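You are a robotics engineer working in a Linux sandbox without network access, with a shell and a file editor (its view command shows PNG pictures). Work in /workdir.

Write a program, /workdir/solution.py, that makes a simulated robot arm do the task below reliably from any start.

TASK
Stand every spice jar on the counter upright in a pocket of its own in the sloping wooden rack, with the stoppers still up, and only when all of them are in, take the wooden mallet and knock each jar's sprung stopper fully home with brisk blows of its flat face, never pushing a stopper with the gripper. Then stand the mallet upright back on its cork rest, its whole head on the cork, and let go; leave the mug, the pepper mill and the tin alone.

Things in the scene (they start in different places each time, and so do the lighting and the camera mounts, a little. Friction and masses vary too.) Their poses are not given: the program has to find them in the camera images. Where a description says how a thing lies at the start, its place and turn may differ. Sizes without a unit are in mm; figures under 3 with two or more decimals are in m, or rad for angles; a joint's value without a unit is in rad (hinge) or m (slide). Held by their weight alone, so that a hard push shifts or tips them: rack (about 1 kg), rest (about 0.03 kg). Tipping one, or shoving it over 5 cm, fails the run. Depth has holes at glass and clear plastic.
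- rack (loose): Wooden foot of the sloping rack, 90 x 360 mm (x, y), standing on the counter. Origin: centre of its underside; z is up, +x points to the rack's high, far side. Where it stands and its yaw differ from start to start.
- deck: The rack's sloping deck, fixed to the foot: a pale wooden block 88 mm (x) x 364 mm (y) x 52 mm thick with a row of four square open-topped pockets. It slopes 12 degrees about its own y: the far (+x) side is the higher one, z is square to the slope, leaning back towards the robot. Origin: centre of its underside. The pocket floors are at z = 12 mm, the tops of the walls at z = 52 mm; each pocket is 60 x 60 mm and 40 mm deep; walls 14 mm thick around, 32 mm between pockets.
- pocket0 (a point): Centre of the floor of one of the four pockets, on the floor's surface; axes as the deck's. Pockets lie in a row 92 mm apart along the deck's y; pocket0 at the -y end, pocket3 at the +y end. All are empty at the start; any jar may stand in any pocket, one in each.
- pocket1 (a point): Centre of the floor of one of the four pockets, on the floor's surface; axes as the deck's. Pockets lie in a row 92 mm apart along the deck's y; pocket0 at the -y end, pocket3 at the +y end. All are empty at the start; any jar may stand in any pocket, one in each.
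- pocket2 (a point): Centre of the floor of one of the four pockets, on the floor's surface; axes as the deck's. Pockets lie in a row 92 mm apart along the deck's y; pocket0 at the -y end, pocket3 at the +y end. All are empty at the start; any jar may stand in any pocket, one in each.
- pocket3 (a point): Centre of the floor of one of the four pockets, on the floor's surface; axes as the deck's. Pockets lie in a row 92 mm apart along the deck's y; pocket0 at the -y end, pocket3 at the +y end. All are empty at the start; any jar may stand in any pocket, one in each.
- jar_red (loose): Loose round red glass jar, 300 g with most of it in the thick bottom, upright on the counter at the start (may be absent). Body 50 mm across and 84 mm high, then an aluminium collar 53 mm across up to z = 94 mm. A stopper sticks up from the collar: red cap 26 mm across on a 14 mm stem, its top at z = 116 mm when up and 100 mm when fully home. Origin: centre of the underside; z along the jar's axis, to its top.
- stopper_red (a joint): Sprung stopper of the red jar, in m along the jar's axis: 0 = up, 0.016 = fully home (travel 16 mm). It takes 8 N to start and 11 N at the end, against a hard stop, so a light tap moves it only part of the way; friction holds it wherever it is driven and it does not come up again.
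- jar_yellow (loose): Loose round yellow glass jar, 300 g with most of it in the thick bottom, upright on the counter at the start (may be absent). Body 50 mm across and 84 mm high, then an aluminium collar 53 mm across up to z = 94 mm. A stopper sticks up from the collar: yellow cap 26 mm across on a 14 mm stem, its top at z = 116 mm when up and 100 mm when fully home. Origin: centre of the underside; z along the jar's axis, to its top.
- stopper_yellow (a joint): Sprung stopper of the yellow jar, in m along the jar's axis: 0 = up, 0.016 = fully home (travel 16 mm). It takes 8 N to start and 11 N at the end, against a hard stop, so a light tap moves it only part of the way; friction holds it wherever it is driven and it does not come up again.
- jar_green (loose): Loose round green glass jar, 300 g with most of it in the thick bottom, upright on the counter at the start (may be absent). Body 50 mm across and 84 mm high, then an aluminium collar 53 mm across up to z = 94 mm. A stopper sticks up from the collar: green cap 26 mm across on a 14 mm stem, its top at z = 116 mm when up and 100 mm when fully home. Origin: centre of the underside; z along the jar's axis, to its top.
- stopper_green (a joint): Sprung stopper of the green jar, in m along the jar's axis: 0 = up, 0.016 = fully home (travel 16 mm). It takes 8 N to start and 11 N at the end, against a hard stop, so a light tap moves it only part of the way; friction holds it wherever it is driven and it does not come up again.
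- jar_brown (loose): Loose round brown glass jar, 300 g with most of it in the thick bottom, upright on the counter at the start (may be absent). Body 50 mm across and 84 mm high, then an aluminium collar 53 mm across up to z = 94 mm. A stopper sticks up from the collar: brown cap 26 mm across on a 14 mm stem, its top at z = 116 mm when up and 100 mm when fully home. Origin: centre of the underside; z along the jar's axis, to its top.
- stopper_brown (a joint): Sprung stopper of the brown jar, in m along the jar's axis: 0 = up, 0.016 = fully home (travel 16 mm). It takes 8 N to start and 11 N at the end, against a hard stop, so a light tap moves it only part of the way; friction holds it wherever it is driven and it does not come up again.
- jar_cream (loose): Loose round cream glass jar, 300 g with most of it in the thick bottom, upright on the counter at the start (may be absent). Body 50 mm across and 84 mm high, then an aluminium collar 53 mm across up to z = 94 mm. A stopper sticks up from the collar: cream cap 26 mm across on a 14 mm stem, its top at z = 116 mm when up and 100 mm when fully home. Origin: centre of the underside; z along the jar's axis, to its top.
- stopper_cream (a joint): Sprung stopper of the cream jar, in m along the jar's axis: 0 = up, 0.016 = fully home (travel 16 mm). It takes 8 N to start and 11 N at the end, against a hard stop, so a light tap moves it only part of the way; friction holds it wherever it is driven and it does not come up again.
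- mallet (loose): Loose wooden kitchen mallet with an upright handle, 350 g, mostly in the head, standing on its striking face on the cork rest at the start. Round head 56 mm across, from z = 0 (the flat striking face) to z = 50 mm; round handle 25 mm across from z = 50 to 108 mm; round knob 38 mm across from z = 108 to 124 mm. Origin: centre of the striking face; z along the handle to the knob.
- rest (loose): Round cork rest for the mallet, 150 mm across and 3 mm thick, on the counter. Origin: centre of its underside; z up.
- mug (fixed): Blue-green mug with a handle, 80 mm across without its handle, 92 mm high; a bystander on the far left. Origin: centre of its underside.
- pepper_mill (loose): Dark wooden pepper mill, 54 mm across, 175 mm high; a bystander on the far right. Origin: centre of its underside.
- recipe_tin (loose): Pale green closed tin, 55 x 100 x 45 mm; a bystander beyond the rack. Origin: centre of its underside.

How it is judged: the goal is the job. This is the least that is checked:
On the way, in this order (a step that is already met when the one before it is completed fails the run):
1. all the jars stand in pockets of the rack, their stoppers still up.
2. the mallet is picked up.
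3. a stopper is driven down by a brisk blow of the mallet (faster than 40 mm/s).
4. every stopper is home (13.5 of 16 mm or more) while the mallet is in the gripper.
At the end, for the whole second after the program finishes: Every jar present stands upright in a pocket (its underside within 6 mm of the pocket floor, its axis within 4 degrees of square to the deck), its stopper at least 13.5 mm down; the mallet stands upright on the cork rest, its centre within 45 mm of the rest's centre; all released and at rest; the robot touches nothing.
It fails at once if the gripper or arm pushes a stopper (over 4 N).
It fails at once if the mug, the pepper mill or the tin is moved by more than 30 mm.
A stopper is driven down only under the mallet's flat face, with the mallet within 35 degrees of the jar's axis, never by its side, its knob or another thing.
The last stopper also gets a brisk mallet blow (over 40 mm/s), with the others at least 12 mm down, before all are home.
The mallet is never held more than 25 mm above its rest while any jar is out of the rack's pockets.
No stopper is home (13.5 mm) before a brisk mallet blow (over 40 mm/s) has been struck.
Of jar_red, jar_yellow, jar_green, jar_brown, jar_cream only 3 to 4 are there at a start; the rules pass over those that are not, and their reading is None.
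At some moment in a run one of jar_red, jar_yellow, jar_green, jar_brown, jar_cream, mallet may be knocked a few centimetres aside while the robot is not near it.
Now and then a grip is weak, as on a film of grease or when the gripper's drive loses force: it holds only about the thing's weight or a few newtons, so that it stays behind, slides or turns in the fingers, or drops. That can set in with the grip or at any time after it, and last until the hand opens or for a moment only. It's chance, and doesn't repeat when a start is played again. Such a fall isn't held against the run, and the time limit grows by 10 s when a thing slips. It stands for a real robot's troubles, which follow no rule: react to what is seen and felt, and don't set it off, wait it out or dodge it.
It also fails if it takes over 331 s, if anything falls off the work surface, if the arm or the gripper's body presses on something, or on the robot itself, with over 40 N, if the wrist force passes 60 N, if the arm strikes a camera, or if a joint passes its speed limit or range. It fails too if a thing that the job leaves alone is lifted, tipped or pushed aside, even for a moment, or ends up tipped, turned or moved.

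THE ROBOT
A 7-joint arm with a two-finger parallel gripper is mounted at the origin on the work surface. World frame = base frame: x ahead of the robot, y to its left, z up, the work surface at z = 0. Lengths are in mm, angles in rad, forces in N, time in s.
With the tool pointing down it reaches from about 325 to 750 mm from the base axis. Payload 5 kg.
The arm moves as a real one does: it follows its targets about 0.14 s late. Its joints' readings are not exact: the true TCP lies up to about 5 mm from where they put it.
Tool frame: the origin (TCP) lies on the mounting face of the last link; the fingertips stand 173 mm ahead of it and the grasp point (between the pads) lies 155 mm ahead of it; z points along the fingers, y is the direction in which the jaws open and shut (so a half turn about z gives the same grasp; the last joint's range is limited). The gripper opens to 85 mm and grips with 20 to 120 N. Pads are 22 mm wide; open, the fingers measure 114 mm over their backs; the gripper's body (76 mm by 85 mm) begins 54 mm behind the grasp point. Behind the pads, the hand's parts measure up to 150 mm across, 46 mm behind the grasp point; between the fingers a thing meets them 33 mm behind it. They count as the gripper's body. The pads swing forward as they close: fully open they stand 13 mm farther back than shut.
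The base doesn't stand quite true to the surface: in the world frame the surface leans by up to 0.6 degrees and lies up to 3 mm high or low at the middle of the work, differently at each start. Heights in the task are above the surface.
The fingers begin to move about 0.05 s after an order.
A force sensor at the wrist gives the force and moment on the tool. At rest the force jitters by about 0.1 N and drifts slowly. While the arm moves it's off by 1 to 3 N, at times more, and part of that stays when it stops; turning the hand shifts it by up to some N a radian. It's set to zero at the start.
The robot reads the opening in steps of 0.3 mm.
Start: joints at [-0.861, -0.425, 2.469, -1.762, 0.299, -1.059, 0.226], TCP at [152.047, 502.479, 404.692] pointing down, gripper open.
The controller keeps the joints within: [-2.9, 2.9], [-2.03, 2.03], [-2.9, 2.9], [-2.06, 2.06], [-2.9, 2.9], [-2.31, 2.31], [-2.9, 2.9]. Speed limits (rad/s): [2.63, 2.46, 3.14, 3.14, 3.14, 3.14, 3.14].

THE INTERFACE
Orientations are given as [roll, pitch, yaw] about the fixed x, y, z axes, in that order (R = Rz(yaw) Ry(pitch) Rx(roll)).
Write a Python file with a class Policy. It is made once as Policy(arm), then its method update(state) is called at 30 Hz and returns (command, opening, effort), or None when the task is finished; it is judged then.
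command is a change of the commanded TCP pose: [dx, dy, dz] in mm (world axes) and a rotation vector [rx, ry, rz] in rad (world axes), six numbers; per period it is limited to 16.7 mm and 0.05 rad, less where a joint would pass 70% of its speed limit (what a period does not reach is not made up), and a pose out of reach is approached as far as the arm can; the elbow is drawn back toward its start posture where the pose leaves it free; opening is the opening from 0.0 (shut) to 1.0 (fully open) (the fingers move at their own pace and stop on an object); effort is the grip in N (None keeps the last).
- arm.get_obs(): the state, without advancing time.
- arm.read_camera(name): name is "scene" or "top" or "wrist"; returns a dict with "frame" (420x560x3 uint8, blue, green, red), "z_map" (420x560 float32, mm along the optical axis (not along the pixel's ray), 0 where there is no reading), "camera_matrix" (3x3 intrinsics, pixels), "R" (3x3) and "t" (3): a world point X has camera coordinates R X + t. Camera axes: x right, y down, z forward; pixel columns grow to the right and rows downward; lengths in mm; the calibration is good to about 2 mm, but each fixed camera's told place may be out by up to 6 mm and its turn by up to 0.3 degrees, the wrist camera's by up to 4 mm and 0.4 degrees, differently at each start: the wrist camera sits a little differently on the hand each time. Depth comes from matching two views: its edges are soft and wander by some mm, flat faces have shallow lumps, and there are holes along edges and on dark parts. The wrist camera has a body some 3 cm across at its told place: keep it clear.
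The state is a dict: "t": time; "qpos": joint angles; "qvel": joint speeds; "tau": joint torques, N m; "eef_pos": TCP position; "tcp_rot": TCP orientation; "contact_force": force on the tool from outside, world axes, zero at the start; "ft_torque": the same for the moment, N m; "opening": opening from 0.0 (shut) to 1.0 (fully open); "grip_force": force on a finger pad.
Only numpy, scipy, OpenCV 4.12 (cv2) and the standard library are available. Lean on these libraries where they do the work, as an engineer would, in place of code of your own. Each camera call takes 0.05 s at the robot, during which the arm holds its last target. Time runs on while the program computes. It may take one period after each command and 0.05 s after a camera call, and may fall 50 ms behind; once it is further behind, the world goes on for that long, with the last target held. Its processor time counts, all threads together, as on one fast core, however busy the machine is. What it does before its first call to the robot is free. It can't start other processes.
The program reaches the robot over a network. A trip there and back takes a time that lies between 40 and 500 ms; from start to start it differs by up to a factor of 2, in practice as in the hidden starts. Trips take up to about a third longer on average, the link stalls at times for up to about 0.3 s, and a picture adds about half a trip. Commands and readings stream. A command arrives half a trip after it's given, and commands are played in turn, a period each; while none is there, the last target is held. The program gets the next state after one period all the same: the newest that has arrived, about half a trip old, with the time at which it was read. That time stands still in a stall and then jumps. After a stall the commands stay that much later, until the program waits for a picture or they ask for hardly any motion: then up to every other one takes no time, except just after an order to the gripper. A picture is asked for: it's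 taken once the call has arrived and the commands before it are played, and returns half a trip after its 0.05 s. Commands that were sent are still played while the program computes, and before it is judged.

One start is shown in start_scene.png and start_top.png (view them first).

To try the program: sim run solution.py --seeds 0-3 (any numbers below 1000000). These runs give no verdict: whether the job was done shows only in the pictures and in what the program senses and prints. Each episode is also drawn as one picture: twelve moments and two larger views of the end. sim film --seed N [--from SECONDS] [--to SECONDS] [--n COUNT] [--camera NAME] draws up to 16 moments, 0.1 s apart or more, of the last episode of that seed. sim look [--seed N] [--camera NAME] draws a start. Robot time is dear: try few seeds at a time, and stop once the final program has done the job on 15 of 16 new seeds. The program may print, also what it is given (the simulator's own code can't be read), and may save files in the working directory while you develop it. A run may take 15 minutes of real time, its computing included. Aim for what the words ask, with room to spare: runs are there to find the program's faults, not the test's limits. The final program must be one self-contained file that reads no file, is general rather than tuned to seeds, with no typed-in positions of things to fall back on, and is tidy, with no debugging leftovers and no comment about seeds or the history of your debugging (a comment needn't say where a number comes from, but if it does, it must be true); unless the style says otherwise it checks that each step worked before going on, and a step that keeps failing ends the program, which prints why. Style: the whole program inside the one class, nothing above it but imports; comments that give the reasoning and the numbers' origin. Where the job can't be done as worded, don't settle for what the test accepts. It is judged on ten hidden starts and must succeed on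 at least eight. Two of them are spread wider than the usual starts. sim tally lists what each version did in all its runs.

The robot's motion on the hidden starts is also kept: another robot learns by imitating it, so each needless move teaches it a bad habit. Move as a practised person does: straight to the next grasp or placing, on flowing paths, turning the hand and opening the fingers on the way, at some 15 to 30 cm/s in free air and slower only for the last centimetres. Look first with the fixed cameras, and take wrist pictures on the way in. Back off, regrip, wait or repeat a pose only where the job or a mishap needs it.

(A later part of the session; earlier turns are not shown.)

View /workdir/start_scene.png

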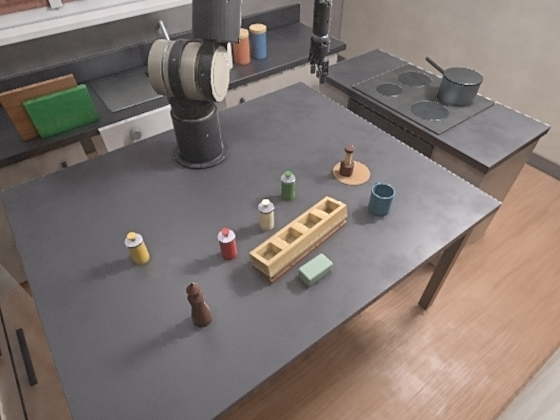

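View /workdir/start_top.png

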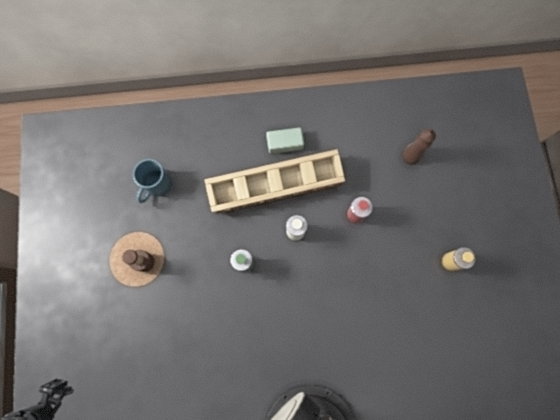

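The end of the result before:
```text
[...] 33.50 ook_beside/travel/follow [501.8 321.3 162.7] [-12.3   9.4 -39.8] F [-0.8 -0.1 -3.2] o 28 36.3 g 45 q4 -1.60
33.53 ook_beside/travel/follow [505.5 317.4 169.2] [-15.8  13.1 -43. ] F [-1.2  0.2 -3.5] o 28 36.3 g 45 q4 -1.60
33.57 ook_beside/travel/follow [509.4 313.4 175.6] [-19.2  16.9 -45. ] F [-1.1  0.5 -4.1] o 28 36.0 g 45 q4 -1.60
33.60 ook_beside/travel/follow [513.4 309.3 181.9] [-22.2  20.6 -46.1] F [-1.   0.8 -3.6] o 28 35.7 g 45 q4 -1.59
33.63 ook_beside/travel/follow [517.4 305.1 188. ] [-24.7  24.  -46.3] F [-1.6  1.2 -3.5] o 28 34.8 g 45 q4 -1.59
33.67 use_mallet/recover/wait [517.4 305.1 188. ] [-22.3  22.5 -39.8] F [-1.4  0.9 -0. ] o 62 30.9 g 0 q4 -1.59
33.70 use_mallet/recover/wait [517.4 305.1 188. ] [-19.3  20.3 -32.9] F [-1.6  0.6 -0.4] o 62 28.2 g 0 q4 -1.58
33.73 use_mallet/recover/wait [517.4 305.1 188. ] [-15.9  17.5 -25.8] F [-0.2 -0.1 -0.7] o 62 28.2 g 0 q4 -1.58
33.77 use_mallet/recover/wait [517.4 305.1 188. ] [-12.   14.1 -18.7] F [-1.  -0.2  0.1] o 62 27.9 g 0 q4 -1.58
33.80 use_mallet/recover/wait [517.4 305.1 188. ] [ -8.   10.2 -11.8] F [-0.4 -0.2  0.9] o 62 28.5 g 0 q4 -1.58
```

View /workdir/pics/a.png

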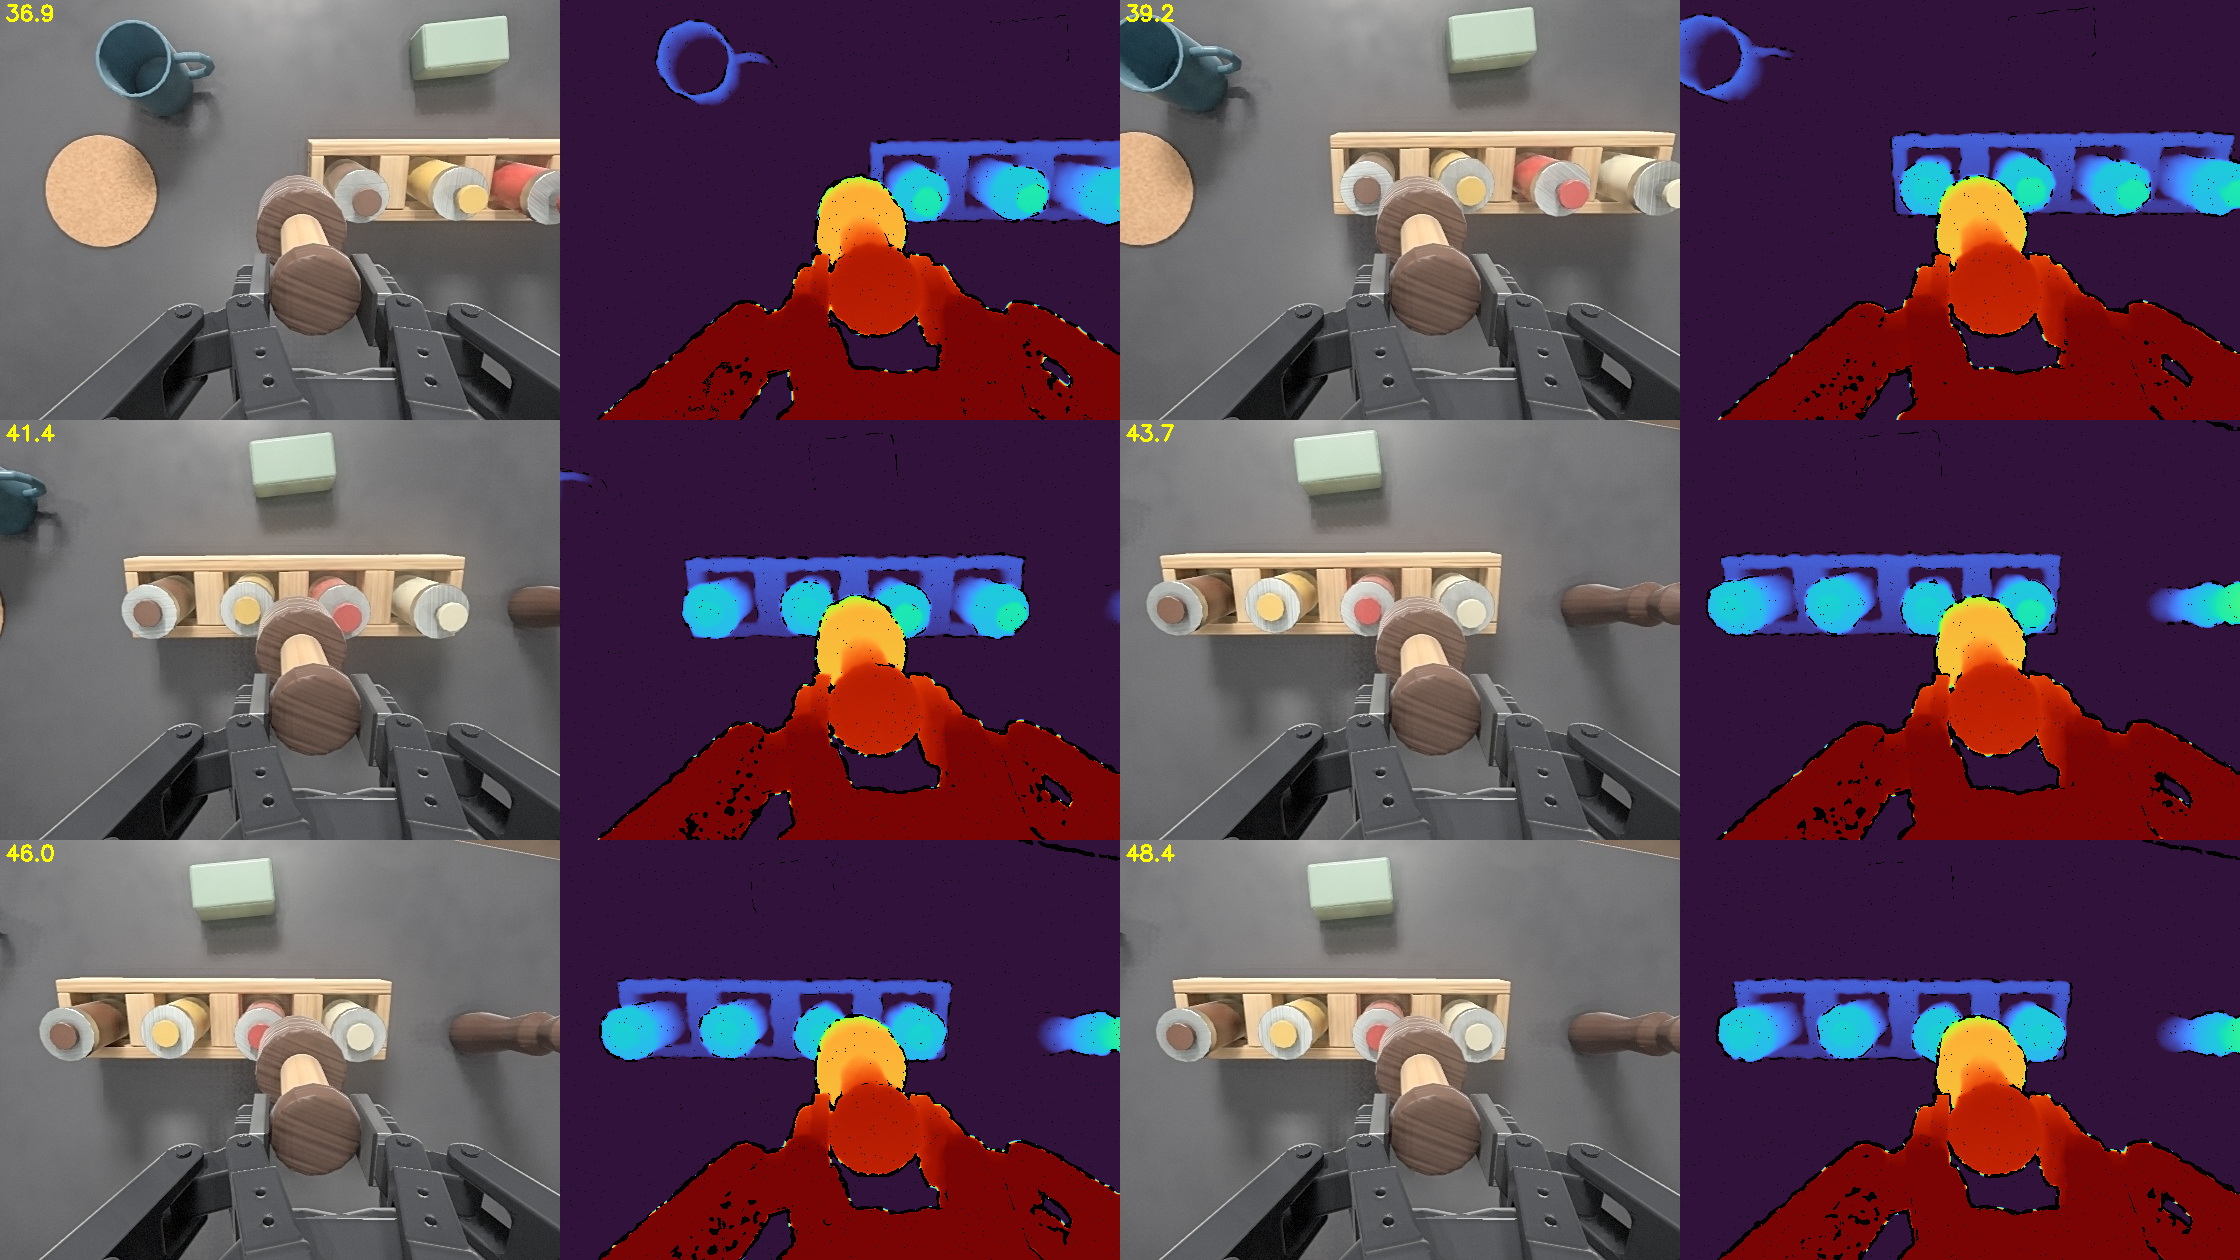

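```bash
cd /workdir; PYTHONPATH=dev python3 - <<'E'
from ed import *
rep("(points[:, 0] > 0) & (np.abs(points[:, 2] - 125) < 165)","(points[:, 0] > 0) & (points[:, 2] > -40)")
rep("TRIES = 5","TRIES = 6")
rep("for _ in range(self.TRIES + 1):","for _ in range(self.TRIES):")
rep("ready=62.0, effort=45.0","ready=62.0, effort=40.0")
rep('''        axis = jar.axis
        end, rot = self._carry_pose(jar.base + (self.JAR.height - self.JAR.sink - follow_through) * axis, axis, like)
''','''        axis = self.rack.rot[:, 2]
        home = jar.base + (self.JAR.height - self.JAR.sink) * jar.axis
        end, rot = self._carry_pose(home - follow_through * axis, axis, like)
''')
rep("speed=200, taper=(20, 7.0), guard=30)\n        yield from self._wait(0.07)","speed=160, taper=(14, 5.8), guard=22)\n        yield from self._wait(0.1)")
rep("FOLLOW_THROUGH = 1.5 ","FOLLOW_THROUGH = 1.7 ")
rep("np.hypot(local[:, 0], local[:, 1]) < 20, 2]","np.hypot(local[:, 0], local[:, 1]) < 30, 2]")
rep("not 88 < np.percentile(heights, 90) < 128","not 80 < np.percentile(heights, 93) < 130")
between("    def _locate","        # It is not standing",'''    def _locate(self, thing, view):
        """Finds the thing in a wrist picture and notes if it stands in a pocket. True if found."""
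        fit = self._find_standing(thing, view) or self._find_fallen(thing, view)
        if fit is None:
            return False
        thing.base, thing.axis = fit
        if thing is not self.mallet:
            thing.pocket = self._pocket_holding(thing)
        return True

    def _find_standing(self, thing, view):
        """Matches the tops in the picture with the known things, which also follows a knocked neighbour."""
        tops = []
        for blob in self._blobs(view, (view.heights > 104) & (view.heights < 215), 30):
            level = np.percentile(view.heights[blob], 97)
            top = view.points[blob[view.heights[blob] > level - 7]].mean(axis=0)
            near_bystander = np.linalg.norm(self.bystanders[:, :2] - top[:2], axis=1) < 20
            if not (self.bystanders[near_bystander, 3] > 110).any():
                tops.append(top)
        if not tops:
            return None
        things = [self.mallet, *self.jars]
        expected = np.array([(t.base + t.kind.height * t.axis)[:2] for t in things])
        distances = np.linalg.norm(expected[:, None] - np.array(tops)[:, :2], axis=2)
        # The thing sought is the one most likely to have moved, so the others choose first.
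        cost = np.minimum(distances, 70) * [[0.5 if t is thing else 1] for t in things]
        free = set(range(len(tops)))
        for i, k in zip(*linear_sum_assignment(cost)):
            other = things[i]
            if other is not thing and distances[i, k] < 70:
                free.remove(k)
                if other.pocket is None and distances[i, k] > 8:
                    fit = self._fit_top(view, other.kind, tops[k], self.UP)
                    other.base = other.base if fit is None else fit[0]
        for k in sorted(free, key=lambda k: np.linalg.norm(tops[k][:2] - thing.base[:2])):
            for axis in (self.UP, self.rack.rot[:, 2]):
                if fit := self._fit_standing(view, thing.kind, tops[k], axis):
                    return fit
        return None

    def _find_fallen(self, thing, view):
''')
between("        # It is not standing","    def _fit_body",'''        """Tries the thing lying or leaning along each unexplained heap, either way round."""
        for blob in self._blobs(view, self._unexplained(view, thing, 10), 250, bridge=7)[:3]:
            points = view.points[blob]
            middle = points.mean(axis=0) - 17 * self.UP
            length = np.linalg.svd(points - points.mean(axis=0), full_matrices=False)[2][0]
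            axes = [self._unit(sign * length + lift * self.UP) for sign in (1, -1) for lift in (0, 1)]
            if fit := self._fit_body(points, thing.kind, [(middle - 50 * axis, axis) for axis in axes]):
                return fit
        return None

''')
rep('''            if thing is self.mallet:
                self._find_cork(view)
            else:
                thing.pocket = self._pocket_holding(thing)
                if thing.pocket is not None:
                    return None
''','''            if thing.pocket is not None:
                return None
            if thing is self.mallet:
                self._find_cork(view)
''')
rep('''                yield from self._search(thing)
                rot = self._plan_grasp(thing)
''','''                yield from self._search(thing)
                if thing.pocket is not None:
                    return None
                rot = self._plan_grasp(thing)
''')
rep('''                yield from self._recover(jar, reason)
''','''                yield from self._recover(jar, reason)
                if jar.pocket is not None:
                    return
''')
rep('''        self.held, self.opening = None, thing.kind.ready
        yield from self._wait(0.2)
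''','''        self.held, self.opening = None, thing.kind.ready
        if self._measured_pose()[0][2] > self.pos[2] + 3:
            yield from self._halt()     # do not follow it down with empty fingers
        yield from self._wait(0.2)
''')
between("                # The target has run ahead","                return False","                yield from self._halt()\n")
rep('''    def _command(self''','''    def _halt(self):
        """Stops short: takes the target, which runs ahead of the arm, back to where the arm is."""
        back = self._measured_pose()[0] - self.pos
        periods = max(2, int(np.linalg.norm(back) / 10) + 1)
        for _ in range(periods):
            yield from self._command(self.pos + back / periods, self.rot)

    def _command(self''')
rep('''                centres = thing.base + along[:, None] * thing.axis
                columns.append(np.c_[centres[:, :2], radii, centres''','''                centres = thing.base + along[:, None] * thing.axis
                # Away from the hand, a loose thing may have been knocked aside unseen.
                away = thing.pocket is None and np.linalg.norm((thing.base - self.pos)[:2]) > 160
                columns.append(np.c_[centres[:, :2], radii + away * slack, centres''')
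rep("def _obstacles(self, ignore, with_rack=True):","def _obstacles(self, ignore, with_rack=True, slack=0.0):")
rep("def _clearance(self, points, rots, opening, ignore, carrying=False):","def _clearance(self, points, rots, opening, ignore, carrying=False):")
rep("columns = self._obstacles(ignore)\n","columns = self._obstacles(ignore, slack=30.0 * carrying)\n")
save()
E
cat > dev/drop.py <<'E'
exec(open('/workdir/dev/wrap.py').read())
Logged=Policy
class Policy(Logged):
    """Development only: lets go of things in mid-carry to exercise the recovery."""
    PLAN=eval(open('/workdir/dev/plan.txt').read())
    grips=0;since=0;was=None;until=0
    def update(s,st):
        r=super().update(st)
        if s.held is not None and s.was is None:s.grips+=1;s.since=0
        s.was=s.held;s.since+=1
        if s.held is not None and s.since==s.PLAN.get(s.grips):s.until=7;s.say('*** DROP',s.pos)
        if s.until and r:
            s.until-=1;return r[0],min(1,r[1]+.25),r[2]
        return r
E
echo "{1:28,3:36,5:22}" > dev/plan.txt; sim run dev/drop.py --seeds 3-4
```

```text
seed 3: ran (67.66 s, 0.37 s of it while the program computed)
  peaks (forces smoothed over 0.04 s; joint_speed as a share of its limit): {'wrist_N': 22.39, 'joint_speed': 0.38}
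  printed:
    /workdir/data/r219314_11777.pkl
    0.0 rack True [682.8  25.1  70.6] [-4.9  3.   1.3] 2.69
    3.2 locate jar True [511.9 123.8  -0.8] [ 0.3 -1.5 -0.8] [ 0.  -0.1 57.3]
    5.8 *** DROP [598.8 147.5 185.6]
    The jar slipped from the fingers at 6.3 s; going for it again.
    7.3 locate jar True [597.7 148.9   0.7] [-54.  -12.    0.7] [ 0.6  0.2 57.3]
    8.4 locate jar True [599.3 148.7   0. ] [ 1.6 -0.2 -0.7] [-0.2 -0.1 57.3]
    11.4 held [ 1.3  0.  91. ] [ 1.2 -0.2 92.3] 0.5 
    11.4 rack True [686.7  27.6  77.2] [3.9 2.5 6.6] -1.55
    15.1 locate jar True [ 571.4 -142.6   -0.8] [-1.6  1.6 -0.8] [ 0.1 -0.3 57.3]
    18.0 *** DROP [654.5 -26.2 190.8]
    18.2 held [-0.2  0.  91. ] [-22.4  -8.5 117.8] 60.6 
    18.2 rack True [686.8  26.5  77.7] [ 0.1 -1.1  0.4] -1.28
    The jar slipped from the fingers at 18.5 s; going for it again.
    19.5 locate jar True [669.5 -13.7  71.8] [ 9.   5.8 71.8] [39.3 -1.3 41.7]
    20.5 locate jar True [668.7 -13.7  71.8] [-0.8  0.   0.1] [40.  -1.2 41. ]
    The jar slipped from the fingers at 22.7 s; going for it again.
    23.6 locate jar True [670.1 -16.8  60.1] [  1.4  -3.  -11.8] [32.7 -0.6 47. ]
    24.1 locate jar True [668.1 -16.4  61.1] [-2.   0.4  1.1] [33.8 -1.  46.3]
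    26.5 *** DROP [692.3 -20.8 193.4]
    The jar slipped from the fingers at 27.0 s; going for it again.
    28.6 locate jar True [688.2 -21.8  37. ] [26.6 -7.8 37. ] [-11.5   0.3  56.1]
    30.3 locate jar True [ 455.7 -124.8   -1.6] [ 0.4  3.5 -1.6] [-0.5 -0.3 57.3]
    34.2 held [11.9  0.  90.2] [10.2 -0.2 91.8] 0.6 
    34.2 rack True [686.8  27.3  77.4] [-0.   0.9 -0.3] -1.27
    38.5 locate jar True [ 467.  -250.1   -1.9] [-1.4  1.5  0. ] [-0.2 -0.4 57.3]
    41.9 held [-0.1 -0.  91. ] [-0.9  0.2 92.4] 0.6 
    41.9 rack True [686.6  26.5  77.9] [-0.2 -0.9  0.5] -1.38
    46.4 locate mallet True [366.7 397.5   2.4] [-20.5  72.1   2.4] [ 0.5 -0.2 57.3]
    47.3 locate mallet True [366.6 397.    2.1] [-0.1 -0.5 -0.3] [ 0.5  0.1 57.3]
    51.3 racked 3 True 1.68 [-6.8  1.3 -0.5] 1.1 held [ 12.6   0.6 113.4] [ -6.   -0.2 -57. ]
    53.9 racked 3 True 16.03 [-5.6  2.5 -0.4] 0.6 held [ 12.5   0.5 113.5] [ -6.   -0.1 -57. ]
    53.9 racked 2 True 0.46 [-3.8 -0.4  0.1] 0.9 held [ 12.5   0.5 113.5] [ -6.   -0.1 -57. ]
    56.3 racked 2 True 16.41 [-2.  -1.3  0. ] 0.4 held [ 12.2   0.8 113.5] [ -5.9  -0.2 -57. ]
    56.3 racked 1 True 0.56 [-7.2 -1.1  0.4] 1.6 held [ 12.2   0.8 113.5] [ -5.9  -0.2 -57. ]
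    58.7 racked 1 True 16.18 [-4.8 -2.3  0.1] 0.2 held [ 11.9   0.5 113.5] [ -5.7  -0.2 -57. ]
    58.7 racked 0 True 0.66 [-3.   0.3  0.7] 1.1 held [ 11.9   0.5 113.5] [ -5.7  -0.2 -57. ]
    61.3 racked 0 True 15.58 [-1.2 -0.5  0.4] 0.4 held [ 12.2   0.6 113.5] [ -5.9  -0.2 -57. ]
    66.1 locate mallet True [392.8 346.6   2.3] [ 0.4 -0.5 -0.1] [ 0.1  0.3 57.3]
    Done: 4 jars racked, their stoppers home, the mallet on its rest.
seed 4: stopped at 22.26 s: the force at the wrist passed 60 N (22.26 s, 0.35 s of it while the program computed)
  peaks (forces smoothed over 0.04 s; joint_speed as a share of its limit): {'wrist_N': 79.82, 'joint_speed': 0.77}
  printed:
    /workdir/data/r219315_11778.pkl
    0.0 rack True [683.6 -64.8  69.7] [-3.4  3.3  1.6] -10.19
    2.6 locate jar True [369.  261.9  -0.2] [-0.7 -1.7 -0.2] [ 0.9  0.4 57.3]
    5.4 *** DROP [450.7 214.6 218. ]
    The jar slipped from the fingers at 6.1 s; going for it again.
    6.8 locate jar False [551.2 156.4   0. ] [0. 0. 0.] [ 0.   0.  57.3]
    8.5 locate jar True [370.9 195.1  24.7] [15.4 77.4 24.7] [-17.5 -54.5   1.4]
    11.5 locate jar True [369.  197.1  24.7] [-1.9  2.1  0. ] [-17.6 -54.5   1.3]
    13.2 locate jar True [365.4 188.9  24.6] [-3.6 -8.3 -0.1] [-17.  -54.7   2.2]
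    15.0 locate jar True [368.7 199.2  25.6] [ 3.3 10.3  1. ] [-17.4 -54.6   0.8]
    16.9 locate jar True [368.2 199.3  25.7] [-0.5  0.2  0.2] [-17.4 -54.6   0.7]
    18.6 locate jar True [367.6 200.   25.4] [-0.6  0.7 -0.4] [-17.1 -54.7   0.8]
    20.2 locate jar True [364.5 188.8  24.5] [ -3.1 -11.3  -0.9] [-16.5 -54.8   2.3]
    21.5 locate jar True [364.6 188.8  24.6] [0.1 0.  0.1] [-16.7 -54.8   2.2]
seed 3 drawn, picture: /workdir/pics/film_13_3.png
seed 4 drawn, picture: /workdir/pics/film_13_4.png
2 run
```

View /workdir/pics/film_13_4.png

```bash
cd /workdir/dev; cat > qs.py <<'E'
from tr import *
import glob
L,P=load(glob.glob('../data/r*'+sys.argv[1]+'*.pkl')[-1])
for tag,st,p,R,o,e in L[::int(sys.argv[4])]:
    if float(sys.argv[2])<st['t']<float(sys.argv[3]):
        a,Rm=pose(st);print('%.2f'%st['t'],tag[-22:],p.round(),(a-p).round(),'z',R[:,2],'x',R[:,0],st['qpos'],st['contact_force'].round(),'%.0f'%(st['opening']*85))
E
cat > pics.py <<'E'
from lib import *
import sys,glob
L,P=load(glob.glob('../data/r*'+sys.argv[1]+'*.pkl')[-1])
ims=[]
for n,k,o in P:
    if float(sys.argv[2])<o['t']<float(sys.argv[3]):
        im=k['frame'].copy();cv2.putText(im,'%.1f'%o['t'],(5,20),0,.7,(0,255,255),2);ims+=[im]
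sheet(ims[:12],'../pics/a.png',3)
E
python3 qs.py 11778 5 23 8; python3 blows.py 11777; python3 pics.py 11777 18 29
```

View /workdir/pics/a.png

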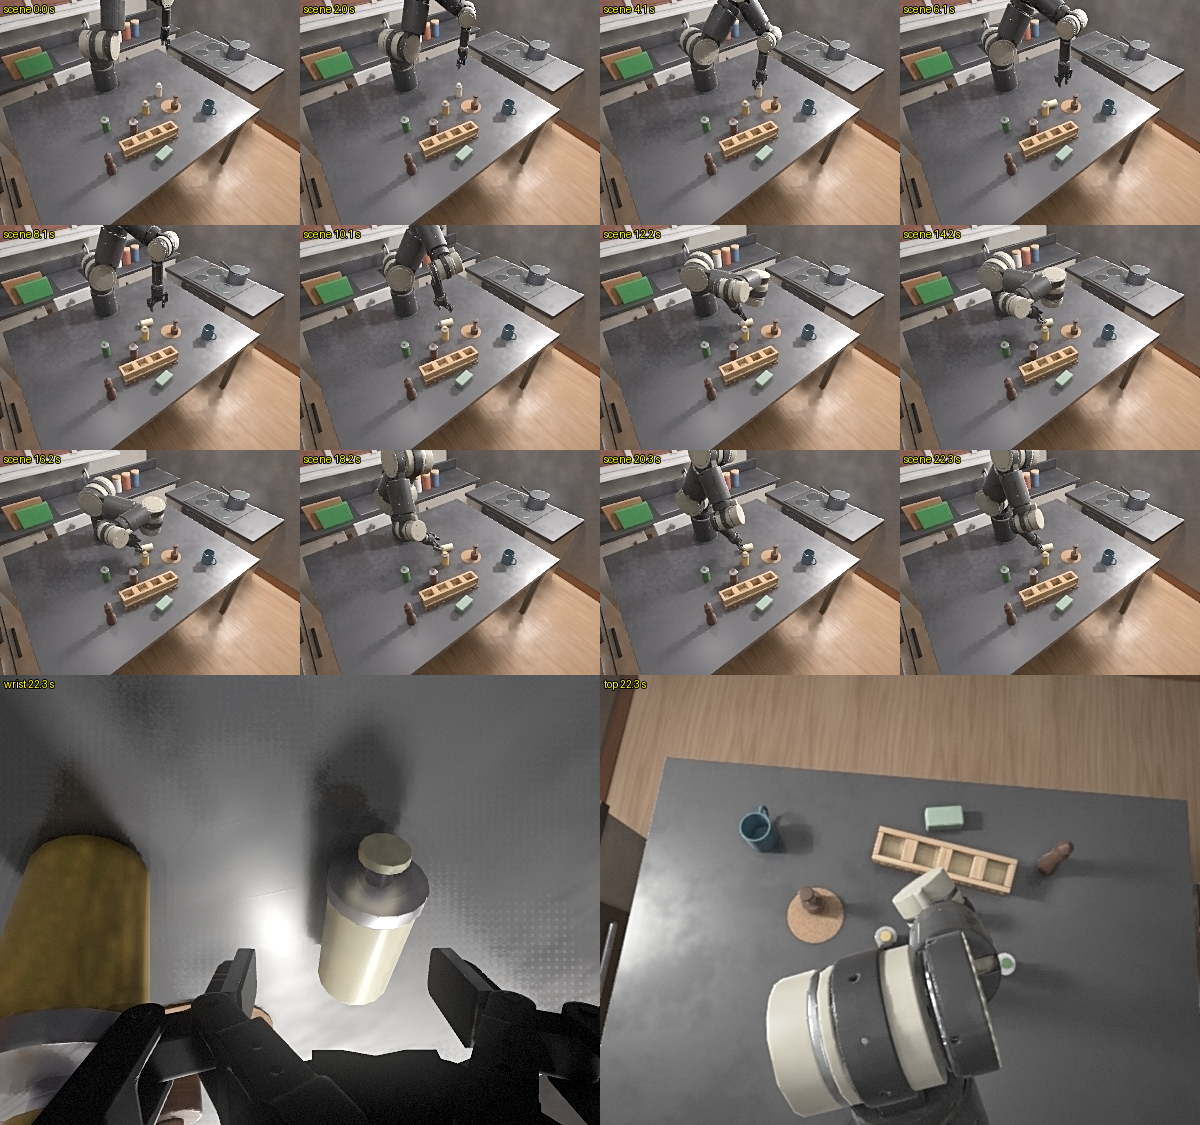

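```text
5.11 put_down/travel/follow [390. 251. 183.] [-19.   9. -85.] z [-0.11 -0.01 -0.99] x [ 0.99  0.07 -0.11] [-1.61 -0.72  2.52 -1.96  0.71 -0.8   0.37] [-0.  1. -5.] 51
5.38 put_down/travel/follow [443. 219. 215.] [-71.  42. -68.] z [-0.08 -0.01 -1.  ] x [ 1.    0.03 -0.08] [-1.54 -0.63  2.41 -1.94  0.64 -0.9   0.42] [-2.  1. -3.] 51
5.64 put_down/travel/follow [501. 184. 231.] [-96.  62. -33.] z [-0.03 -0.01 -1.  ] x [ 1.   -0.03 -0.03] [-1.56 -0.56  2.33 -1.87  0.56 -1.02  0.44] [ 0.  2. -3.] 51
5.91 put_down/travel/follow [560. 149. 237.] [-97.  60. -14.] z [ 0.03 -0.01 -1.  ] x [ 1.   -0.09  0.03] [-1.68 -0.57  2.32 -1.76  0.51 -1.08  0.43] [-0. -0. -0.] 65
6.17 rack_jar/recover/wait [598. 127. 236.] [-76.  47.   0.] z [ 0.06 -0.01 -1.  ] x [ 0.99 -0.12  0.06] [-1.83 -0.6   2.34 -1.66  0.48 -1.09  0.42] [ 0.  1. -1.] 44
6.44 r/search/travel/follow [598. 127. 241.] [-17.  12.  -1.] z [ 0.06 -0.01 -1.  ] x [ 0.99 -0.12  0.06] [-1.98 -0.66  2.38 -1.54  0.47 -1.1   0.41] [ 1.  0. -0.] 44
6.71 r/search/travel/follow [598. 127. 260.] [ -1.  -1. -24.] z [ 0.06 -0.01 -1.  ] x [ 0.99 -0.12  0.06] [-2.04 -0.68  2.41 -1.5   0.45 -1.09  0.42] [ 0.  0. -0.] 74
7.49 r/search/travel/follow [590. 127. 260.] [ 8. -1. -0.] z [ 0.06 -0.01 -1.  ] x [ 0.99 -0.12  0.06] [-2.04 -0.65  2.42 -1.47  0.41 -1.14  0.45] [ 0.  0. -0.] 74
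7.76 r/search/travel/follow [539. 132. 260.] [47. -7. -3.] z [ 0.04 -0.01 -1.  ] x [ 0.99 -0.14  0.04] [-2.02 -0.62  2.42 -1.52  0.39 -1.12  0.47] [ 1. -0. -0.] 74
8.03 r/search/travel/follow [469. 138. 260.] [63. -8. -1.] z [ 0.01 -0.   -1.  ] x [ 0.99 -0.17  0.01] [-1.86 -0.5   2.35 -1.7   0.36 -1.07  0.54] [0. 1. 0.] 74
8.29 r/search/travel/follow [430. 141. 260.] [35. -4.  1.] z [ 0. -0. -1.] x [ 0.98 -0.18  0.  ] [-1.59 -0.34  2.2  -1.91  0.31 -1.04  0.66] [-0.  1.  0.] 74
8.72 approach/travel/follow [426. 141. 258.] [1. 3. 2.] z [-0.  0. -1.] x [ 0.98 -0.18 -0.  ] [-1.34 -0.26  2.   -2.02  0.28 -1.02  0.69] [ 0.  1. -0.] 74
8.99 approach/travel/follow [414. 136. 236.] [11.  4. 20.] z [-0.03  0.02 -1.  ] x [ 0.96 -0.28 -0.04] [-1.36 -0.28  2.   -2.04  0.31 -1.01  0.68] [0. 1. 0.] 74
9.26 approach/travel/follow [402. 132. 213.] [10.  5. 20.] z [-0.1   0.09 -0.99] x [ 0.85 -0.51 -0.13] [-1.45 -0.36  2.05 -2.05  0.45 -0.98  0.67] [ 1. -0.  0.] 74
9.53 approach/travel/follow [393. 128. 195.] [ 9.  1. 15.] z [-0.15  0.17 -0.97] x [ 0.67 -0.7  -0.23] [-1.62 -0.42  2.14 -2.05  0.6  -0.99  0.76] [1. 0. 0.] 74
9.79 approach/travel/follow [384. 125. 179.] [ 8.  1. 14.] z [-0.17  0.26 -0.95] x [ 0.44 -0.84 -0.31] [-1.77 -0.48  2.21 -2.04  0.75 -1.    0.85] [ 0. -0.  0.] 74
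10.06 approach/travel/follow [375. 121. 162.] [ 8.  3. 16.] z [-0.16  0.36 -0.92] x [ 0.18 -0.91 -0.38] [-1.89 -0.55  2.22 -2.05  0.93 -1.03  0.88] [-0. -0. -0.] 74
10.32 approach/travel/follow [366. 117. 144.] [ 8.  5. 25.] z [-0.13  0.44 -0.89] x [-0.09 -0.9  -0.43] [-1.96 -0.87  1.98 -2.06  1.27 -1.32  0.7 ] [ 0.  0. -1.] 74
10.59 approach/travel/follow [353. 112. 120.] [13.  3. 35.] z [-0.08  0.51 -0.86] x [-0.33 -0.82 -0.46] [-2.06 -1.35  1.67 -2.06  1.51 -1.81  0.54] [ 0.  0. -0.] 74
10.86 approach/travel/follow [343. 109. 102.] [22. -9. 34.] z [-0.07  0.52 -0.85] x [-0.39 -0.8  -0.46] [-2.23 -1.76  1.38 -2.06  1.7  -2.26  0.55] [ 0. -1. -1.] 74
11.12 jar/approach/look/wait [343. 108. 102.] [26. -0. 34.] z [-0.07  0.52 -0.85] x [-0.39 -0.8  -0.46] [-2.25 -1.77  1.4  -2.06  1.75 -2.3   0.58] [0. 0. 1.] 74
11.39 jar/approach/look/wait [343. 108. 102.] [26.  2. 35.] z [-0.07  0.52 -0.85] x [-0.39 -0.8  -0.46] [-2.24 -1.77  1.39 -2.06  1.75 -2.3   0.58] [-0.  1. -0.] 74
11.91 approach/travel/follow [365. 109. 130.] [ 3. -1.  3.] z [-0.14  0.46 -0.88] x [-0.15 -0.89 -0.44] [-2.24 -1.78  1.39 -2.06  1.75 -2.3   0.58] [0. 0. 0.] 74
12.18 approach/travel/follow [355. 109. 118.] [16. -2. 12.] z [-0.07  0.59 -0.8 ] x [-0.27 -0.79 -0.55] [-2.25 -1.78  1.42 -2.06  1.77 -2.3   0.59] [-0.  1.  1.] 74
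12.44 approach/travel/follow [345. 110. 106.] [43. -7. 16.] z [ 0.03  0.7  -0.71] x [-0.39 -0.65 -0.66] [-2.34 -1.75  1.57 -2.06  1.86 -2.3   0.63] [ 0.  0. -0.] 74
12.71 jar/approach/look/wait [341. 111. 102.] [ 61. -16.  13.] z [ 0.04  0.71 -0.7 ] x [-0.4  -0.63 -0.67] [-2.43 -1.73  1.71 -2.06  1.95 -2.3   0.66] [-1.  1.  8.] 74
12.97 jar/approach/look/wait [341. 111. 102.] [ 61. -17.   8.] z [ 0.04  0.71 -0.7 ] x [-0.4  -0.63 -0.67] [-2.44 -1.74  1.73 -2.06  1.96 -2.31  0.66] [-1.  2. 10.] 74
13.41 approach/travel/follow [402.  94. 110.] [ 0.  0. -0.] z [-0.02  0.72 -0.69] x [-0.4  -0.64 -0.66] [-2.44 -1.74  1.73 -2.06  1.96 -2.31  0.66] [-1.  2. 10.] 74
13.68 approach/travel/follow [402.  94. 134.] [ -0.   0. -23.] z [-0.02  0.72 -0.69] x [-0.4  -0.64 -0.66] [-2.44 -1.73  1.73 -2.06  1.96 -2.3   0.66] [ 0.  1. -0.] 74
13.94 approach/travel/follow [390.  96. 137.] [12. -0. -1.] z [-0.01  0.72 -0.69] x [-0.4  -0.64 -0.66] [-2.44 -1.67  1.69 -2.06  1.9  -2.3   0.67] [ 0. -0.  0.] 74
14.21 approach/travel/follow [350. 101. 111.] [50. -7. 28.] z [ 0.03  0.72 -0.7 ] x [-0.39 -0.63 -0.67] [-2.44 -1.67  1.7  -2.06  1.89 -2.31  0.65] [0. 0. 1.] 74
14.47 approach/travel/follow [338. 102. 103.] [ 55. -23.   5.] z [ 0.03  0.72 -0.7 ] x [-0.39 -0.63 -0.67] [-2.47 -1.74  1.74 -2.06  1.92 -2.31  0.6 ] [ 0. -1.  0.] 74
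14.74 jar/approach/look/wait [338. 102. 103.] [ 55. -23.   3.] z [ 0.03  0.72 -0.7 ] x [-0.39 -0.63 -0.67] [-2.47 -1.75  1.75 -2.06  1.93 -2.31  0.59] [ 0. -0. -0.] 74
15.01 approach/travel/follow [394.  80. 107.] [ 0.  0. -0.] z [-0.02  0.73 -0.69] x [-0.39 -0.64 -0.66] [-2.47 -1.74  1.75 -2.06  1.93 -2.31  0.59] [ 0. -0.  0.] 74
15.49 approach/travel/follow [394.  80. 126.] [ -1.  -0. -20.] z [-0.02  0.73 -0.69] x [-0.39 -0.64 -0.66] [-2.47 -1.75  1.75 -2.06  1.93 -2.31  0.59] [ 1.  0. -0.] 74
15.76 approach/travel/follow [387.  84. 136.] [ 6. -5. -9.] z [-0.02  0.73 -0.69] x [-0.39 -0.64 -0.66] [-2.47 -1.7   1.72 -2.06  1.88 -2.31  0.6 ] [ 0. -0. -0.] 74
16.02 approach/travel/follow [354. 105. 111.] [ 42. -22.  26.] z [ 0.03  0.72 -0.69] x [-0.39 -0.63 -0.67] [-2.47 -1.67  1.71 -2.06  1.87 -2.31  0.6 ] [ 0. -0.  0.] 74
16.29 approach/travel/follow [341. 112. 102.] [ 53. -29.   4.] z [ 0.04  0.72 -0.69] x [-0.39 -0.63 -0.67] [-2.46 -1.75  1.74 -2.06  1.94 -2.31  0.61] [-0. -0. -1.] 74
16.56 jar/approach/look/wait [341. 112. 102.] [ 51. -20.   4.] z [ 0.04  0.72 -0.69] x [-0.39 -0.63 -0.67] [-2.45 -1.73  1.79 -2.06  1.93 -2.29  0.6 ] [-0.  0.  0.] 74
16.82 jar/approach/look/wait [341. 112. 102.] [ 55. -16.  11.] z [ 0.04  0.72 -0.69] x [-0.39 -0.63 -0.67] [-2.45 -1.59  1.89 -2.06  1.87 -2.15  0.59] [0. 0. 0.] 74
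17.25 approach/travel/follow [396.  96. 128.] [ -1.  -7. -23.] z [-0.02  0.75 -0.66] x [-0.39 -0.61 -0.69] [-2.45 -1.49  1.98 -2.06  1.82 -1.99  0.59] [ 1. -1. -0.] 74
17.52 approach/travel/follow [392.  98. 144.] [  1.  -9. -25.] z [-0.02  0.75 -0.66] x [-0.39 -0.61 -0.69] [-2.46 -1.33  2.06 -2.06  1.73 -1.83  0.63] [-0.  1. -0.] 74
17.78 approach/travel/follow [359. 107. 117.] [ 26. -20.   8.] z [ 0.02  0.73 -0.68] x [-0.39 -0.62 -0.68] [-2.53 -1.03  2.32 -2.06  1.59 -1.49  0.74] [ 1. -0. -0.] 74
18.05 approach/travel/follow [341. 113. 102.] [ 37. -17.  30.] z [ 0.04  0.72 -0.69] x [-0.39 -0.63 -0.67] [-2.8  -0.72  2.85 -2.06  1.44 -1.05  0.9 ] [0. 1. 2.] 74
18.32 jar/approach/look/wait [341. 113. 102.] [ 26. -26.  -3.] z [ 0.04  0.72 -0.69] x [-0.39 -0.63 -0.67] [-2.83 -0.78  2.89 -2.06  1.44 -0.99  0.89] [-0. -0. -2.] 74
18.58 jar/approach/look/wait [341. 113. 102.] [ 29. -23.  -0.] z [ 0.04  0.72 -0.69] x [-0.39 -0.63 -0.67] [-2.83 -0.76  2.9  -2.06  1.44 -0.99  0.88] [0. 0. 0.] 74
19.07 approach/travel/follow [365.  94. 103.] [ 5. -6. -3.] z [-0.02  0.71 -0.7 ] x [-0.42 -0.64 -0.64] [-2.83 -0.77  2.9  -2.06  1.44 -0.99  0.88] [0. 0. 0.] 74
19.33 approach/travel/follow [349. 107. 102.] [ 21. -20.  -6.] z [-0.06  0.57 -0.82] x [-0.39 -0.77 -0.51] [-2.8  -0.75  2.9  -2.06  1.4  -0.94  0.95] [ 0. -1.  0.] 74
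19.60 approach/travel/follow [340. 113. 102.] [ 37. -14.  -4.] z [-0.07  0.53 -0.84] x [-0.38 -0.79 -0.47] [-2.64 -0.64  2.9  -2.06  1.24 -0.81  1.2 ] [ 0. -0.  1.] 74
19.87 jar/approach/look/wait [340. 113. 102.] [ 38. -10.  -7.] z [-0.07  0.53 -0.84] x [-0.38 -0.79 -0.47] [-2.59 -0.63  2.9  -2.06  1.2  -0.78  1.27] [ 1. -0.  0.] 74
20.13 jar/approach/look/wait [340. 113. 102.] [ 37. -13.  -9.] z [-0.07  0.53 -0.84] x [-0.38 -0.79 -0.47] [-2.6  -0.63  2.9  -2.06  1.2  -0.78  1.27] [ 1.  0. -0.] 74
20.56 approach/travel/follow [363. 101.  97.] [15.  1. -2.] z [-0.09  0.54 -0.84] x [-0.39 -0.79 -0.47] [-2.59 -0.63  2.9  -2.06  1.2  -0.78  1.28] [1. 0. 0.] 74
20.82 approach/travel/follow [339. 102. 103.] [39. -2. -7.] z [-0.07  0.53 -0.84] x [-0.38 -0.8  -0.47] [-2.6  -0.62  2.9  -2.06  1.19 -0.78  1.28] [0. 0. 0.] 74
21.09 jar/approach/look/wait [338. 102. 103.] [41. -4. -2.] z [-0.07  0.53 -0.84] x [-0.38 -0.8  -0.47] [-2.6  -0.61  2.9  -2.06  1.18 -0.79  1.27] [0. 0. 0.] 74
21.36 jar/approach/look/wait [338. 102. 103.] [40. -5. -3.] z [-0.07  0.53 -0.84] x [-0.38 -0.8  -0.47] [-2.6  -0.61  2.9  -2.06  1.18 -0.79  1.28] [0. 0. 0.] 74
21.79 rack_jar/pick/follow [371.  98.  98.] [ 7. -1.  2.] z [-0.1   0.54 -0.83] x [-0.38 -0.8  -0.47] [-2.6  -0.61  2.9  -2.06  1.18 -0.79  1.28] [0. 0. 0.] 74
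22.06 rack_jar/pick/follow [339. 102.  77.] [38. -3. 19.] z [-0.07  0.53 -0.84] x [-0.38 -0.79 -0.47] [-2.61 -0.63  2.9  -2.06  1.19 -0.79  1.25] [0. 1. 1.] 74
51.3 v [139. 120. 100.  76.  55.  35.  18.   4.  -1.  -2.   0.   0.   0.] F [ 8.  8.  8. 10.  9. 10. 26. 30. 25. 21. 22. 21. 19. 16. 14. 13.] q4 -1.33
53.9 v [142. 122. 100.  77.  57.  36.  23.  12.   7.   6.   3.   2.   1.] F [ 9.  9. 10. 10. 11. 11. 11. 11. 11. 17. 20. 22. 23. 24. 24. 24.] q4 -1.41
56.3 v [141. 121.  97.  75.  54.  35.  22.  11.   8.   5.   5.   2.   1.] F [ 7.  8.  9.  9.  9. 10. 10. 11. 11. 11. 13. 15. 16. 17. 17. 18.] q4 -1.45
58.7 v [119.  96.  76.  56.  42.  28.  17.  12.   8.   6.   5.   3.   3.] F [ 9.  9. 10. 10. 11. 11. 11. 11. 12. 12. 12. 12. 11. 12. 12. 11.] q4 -1.39
```

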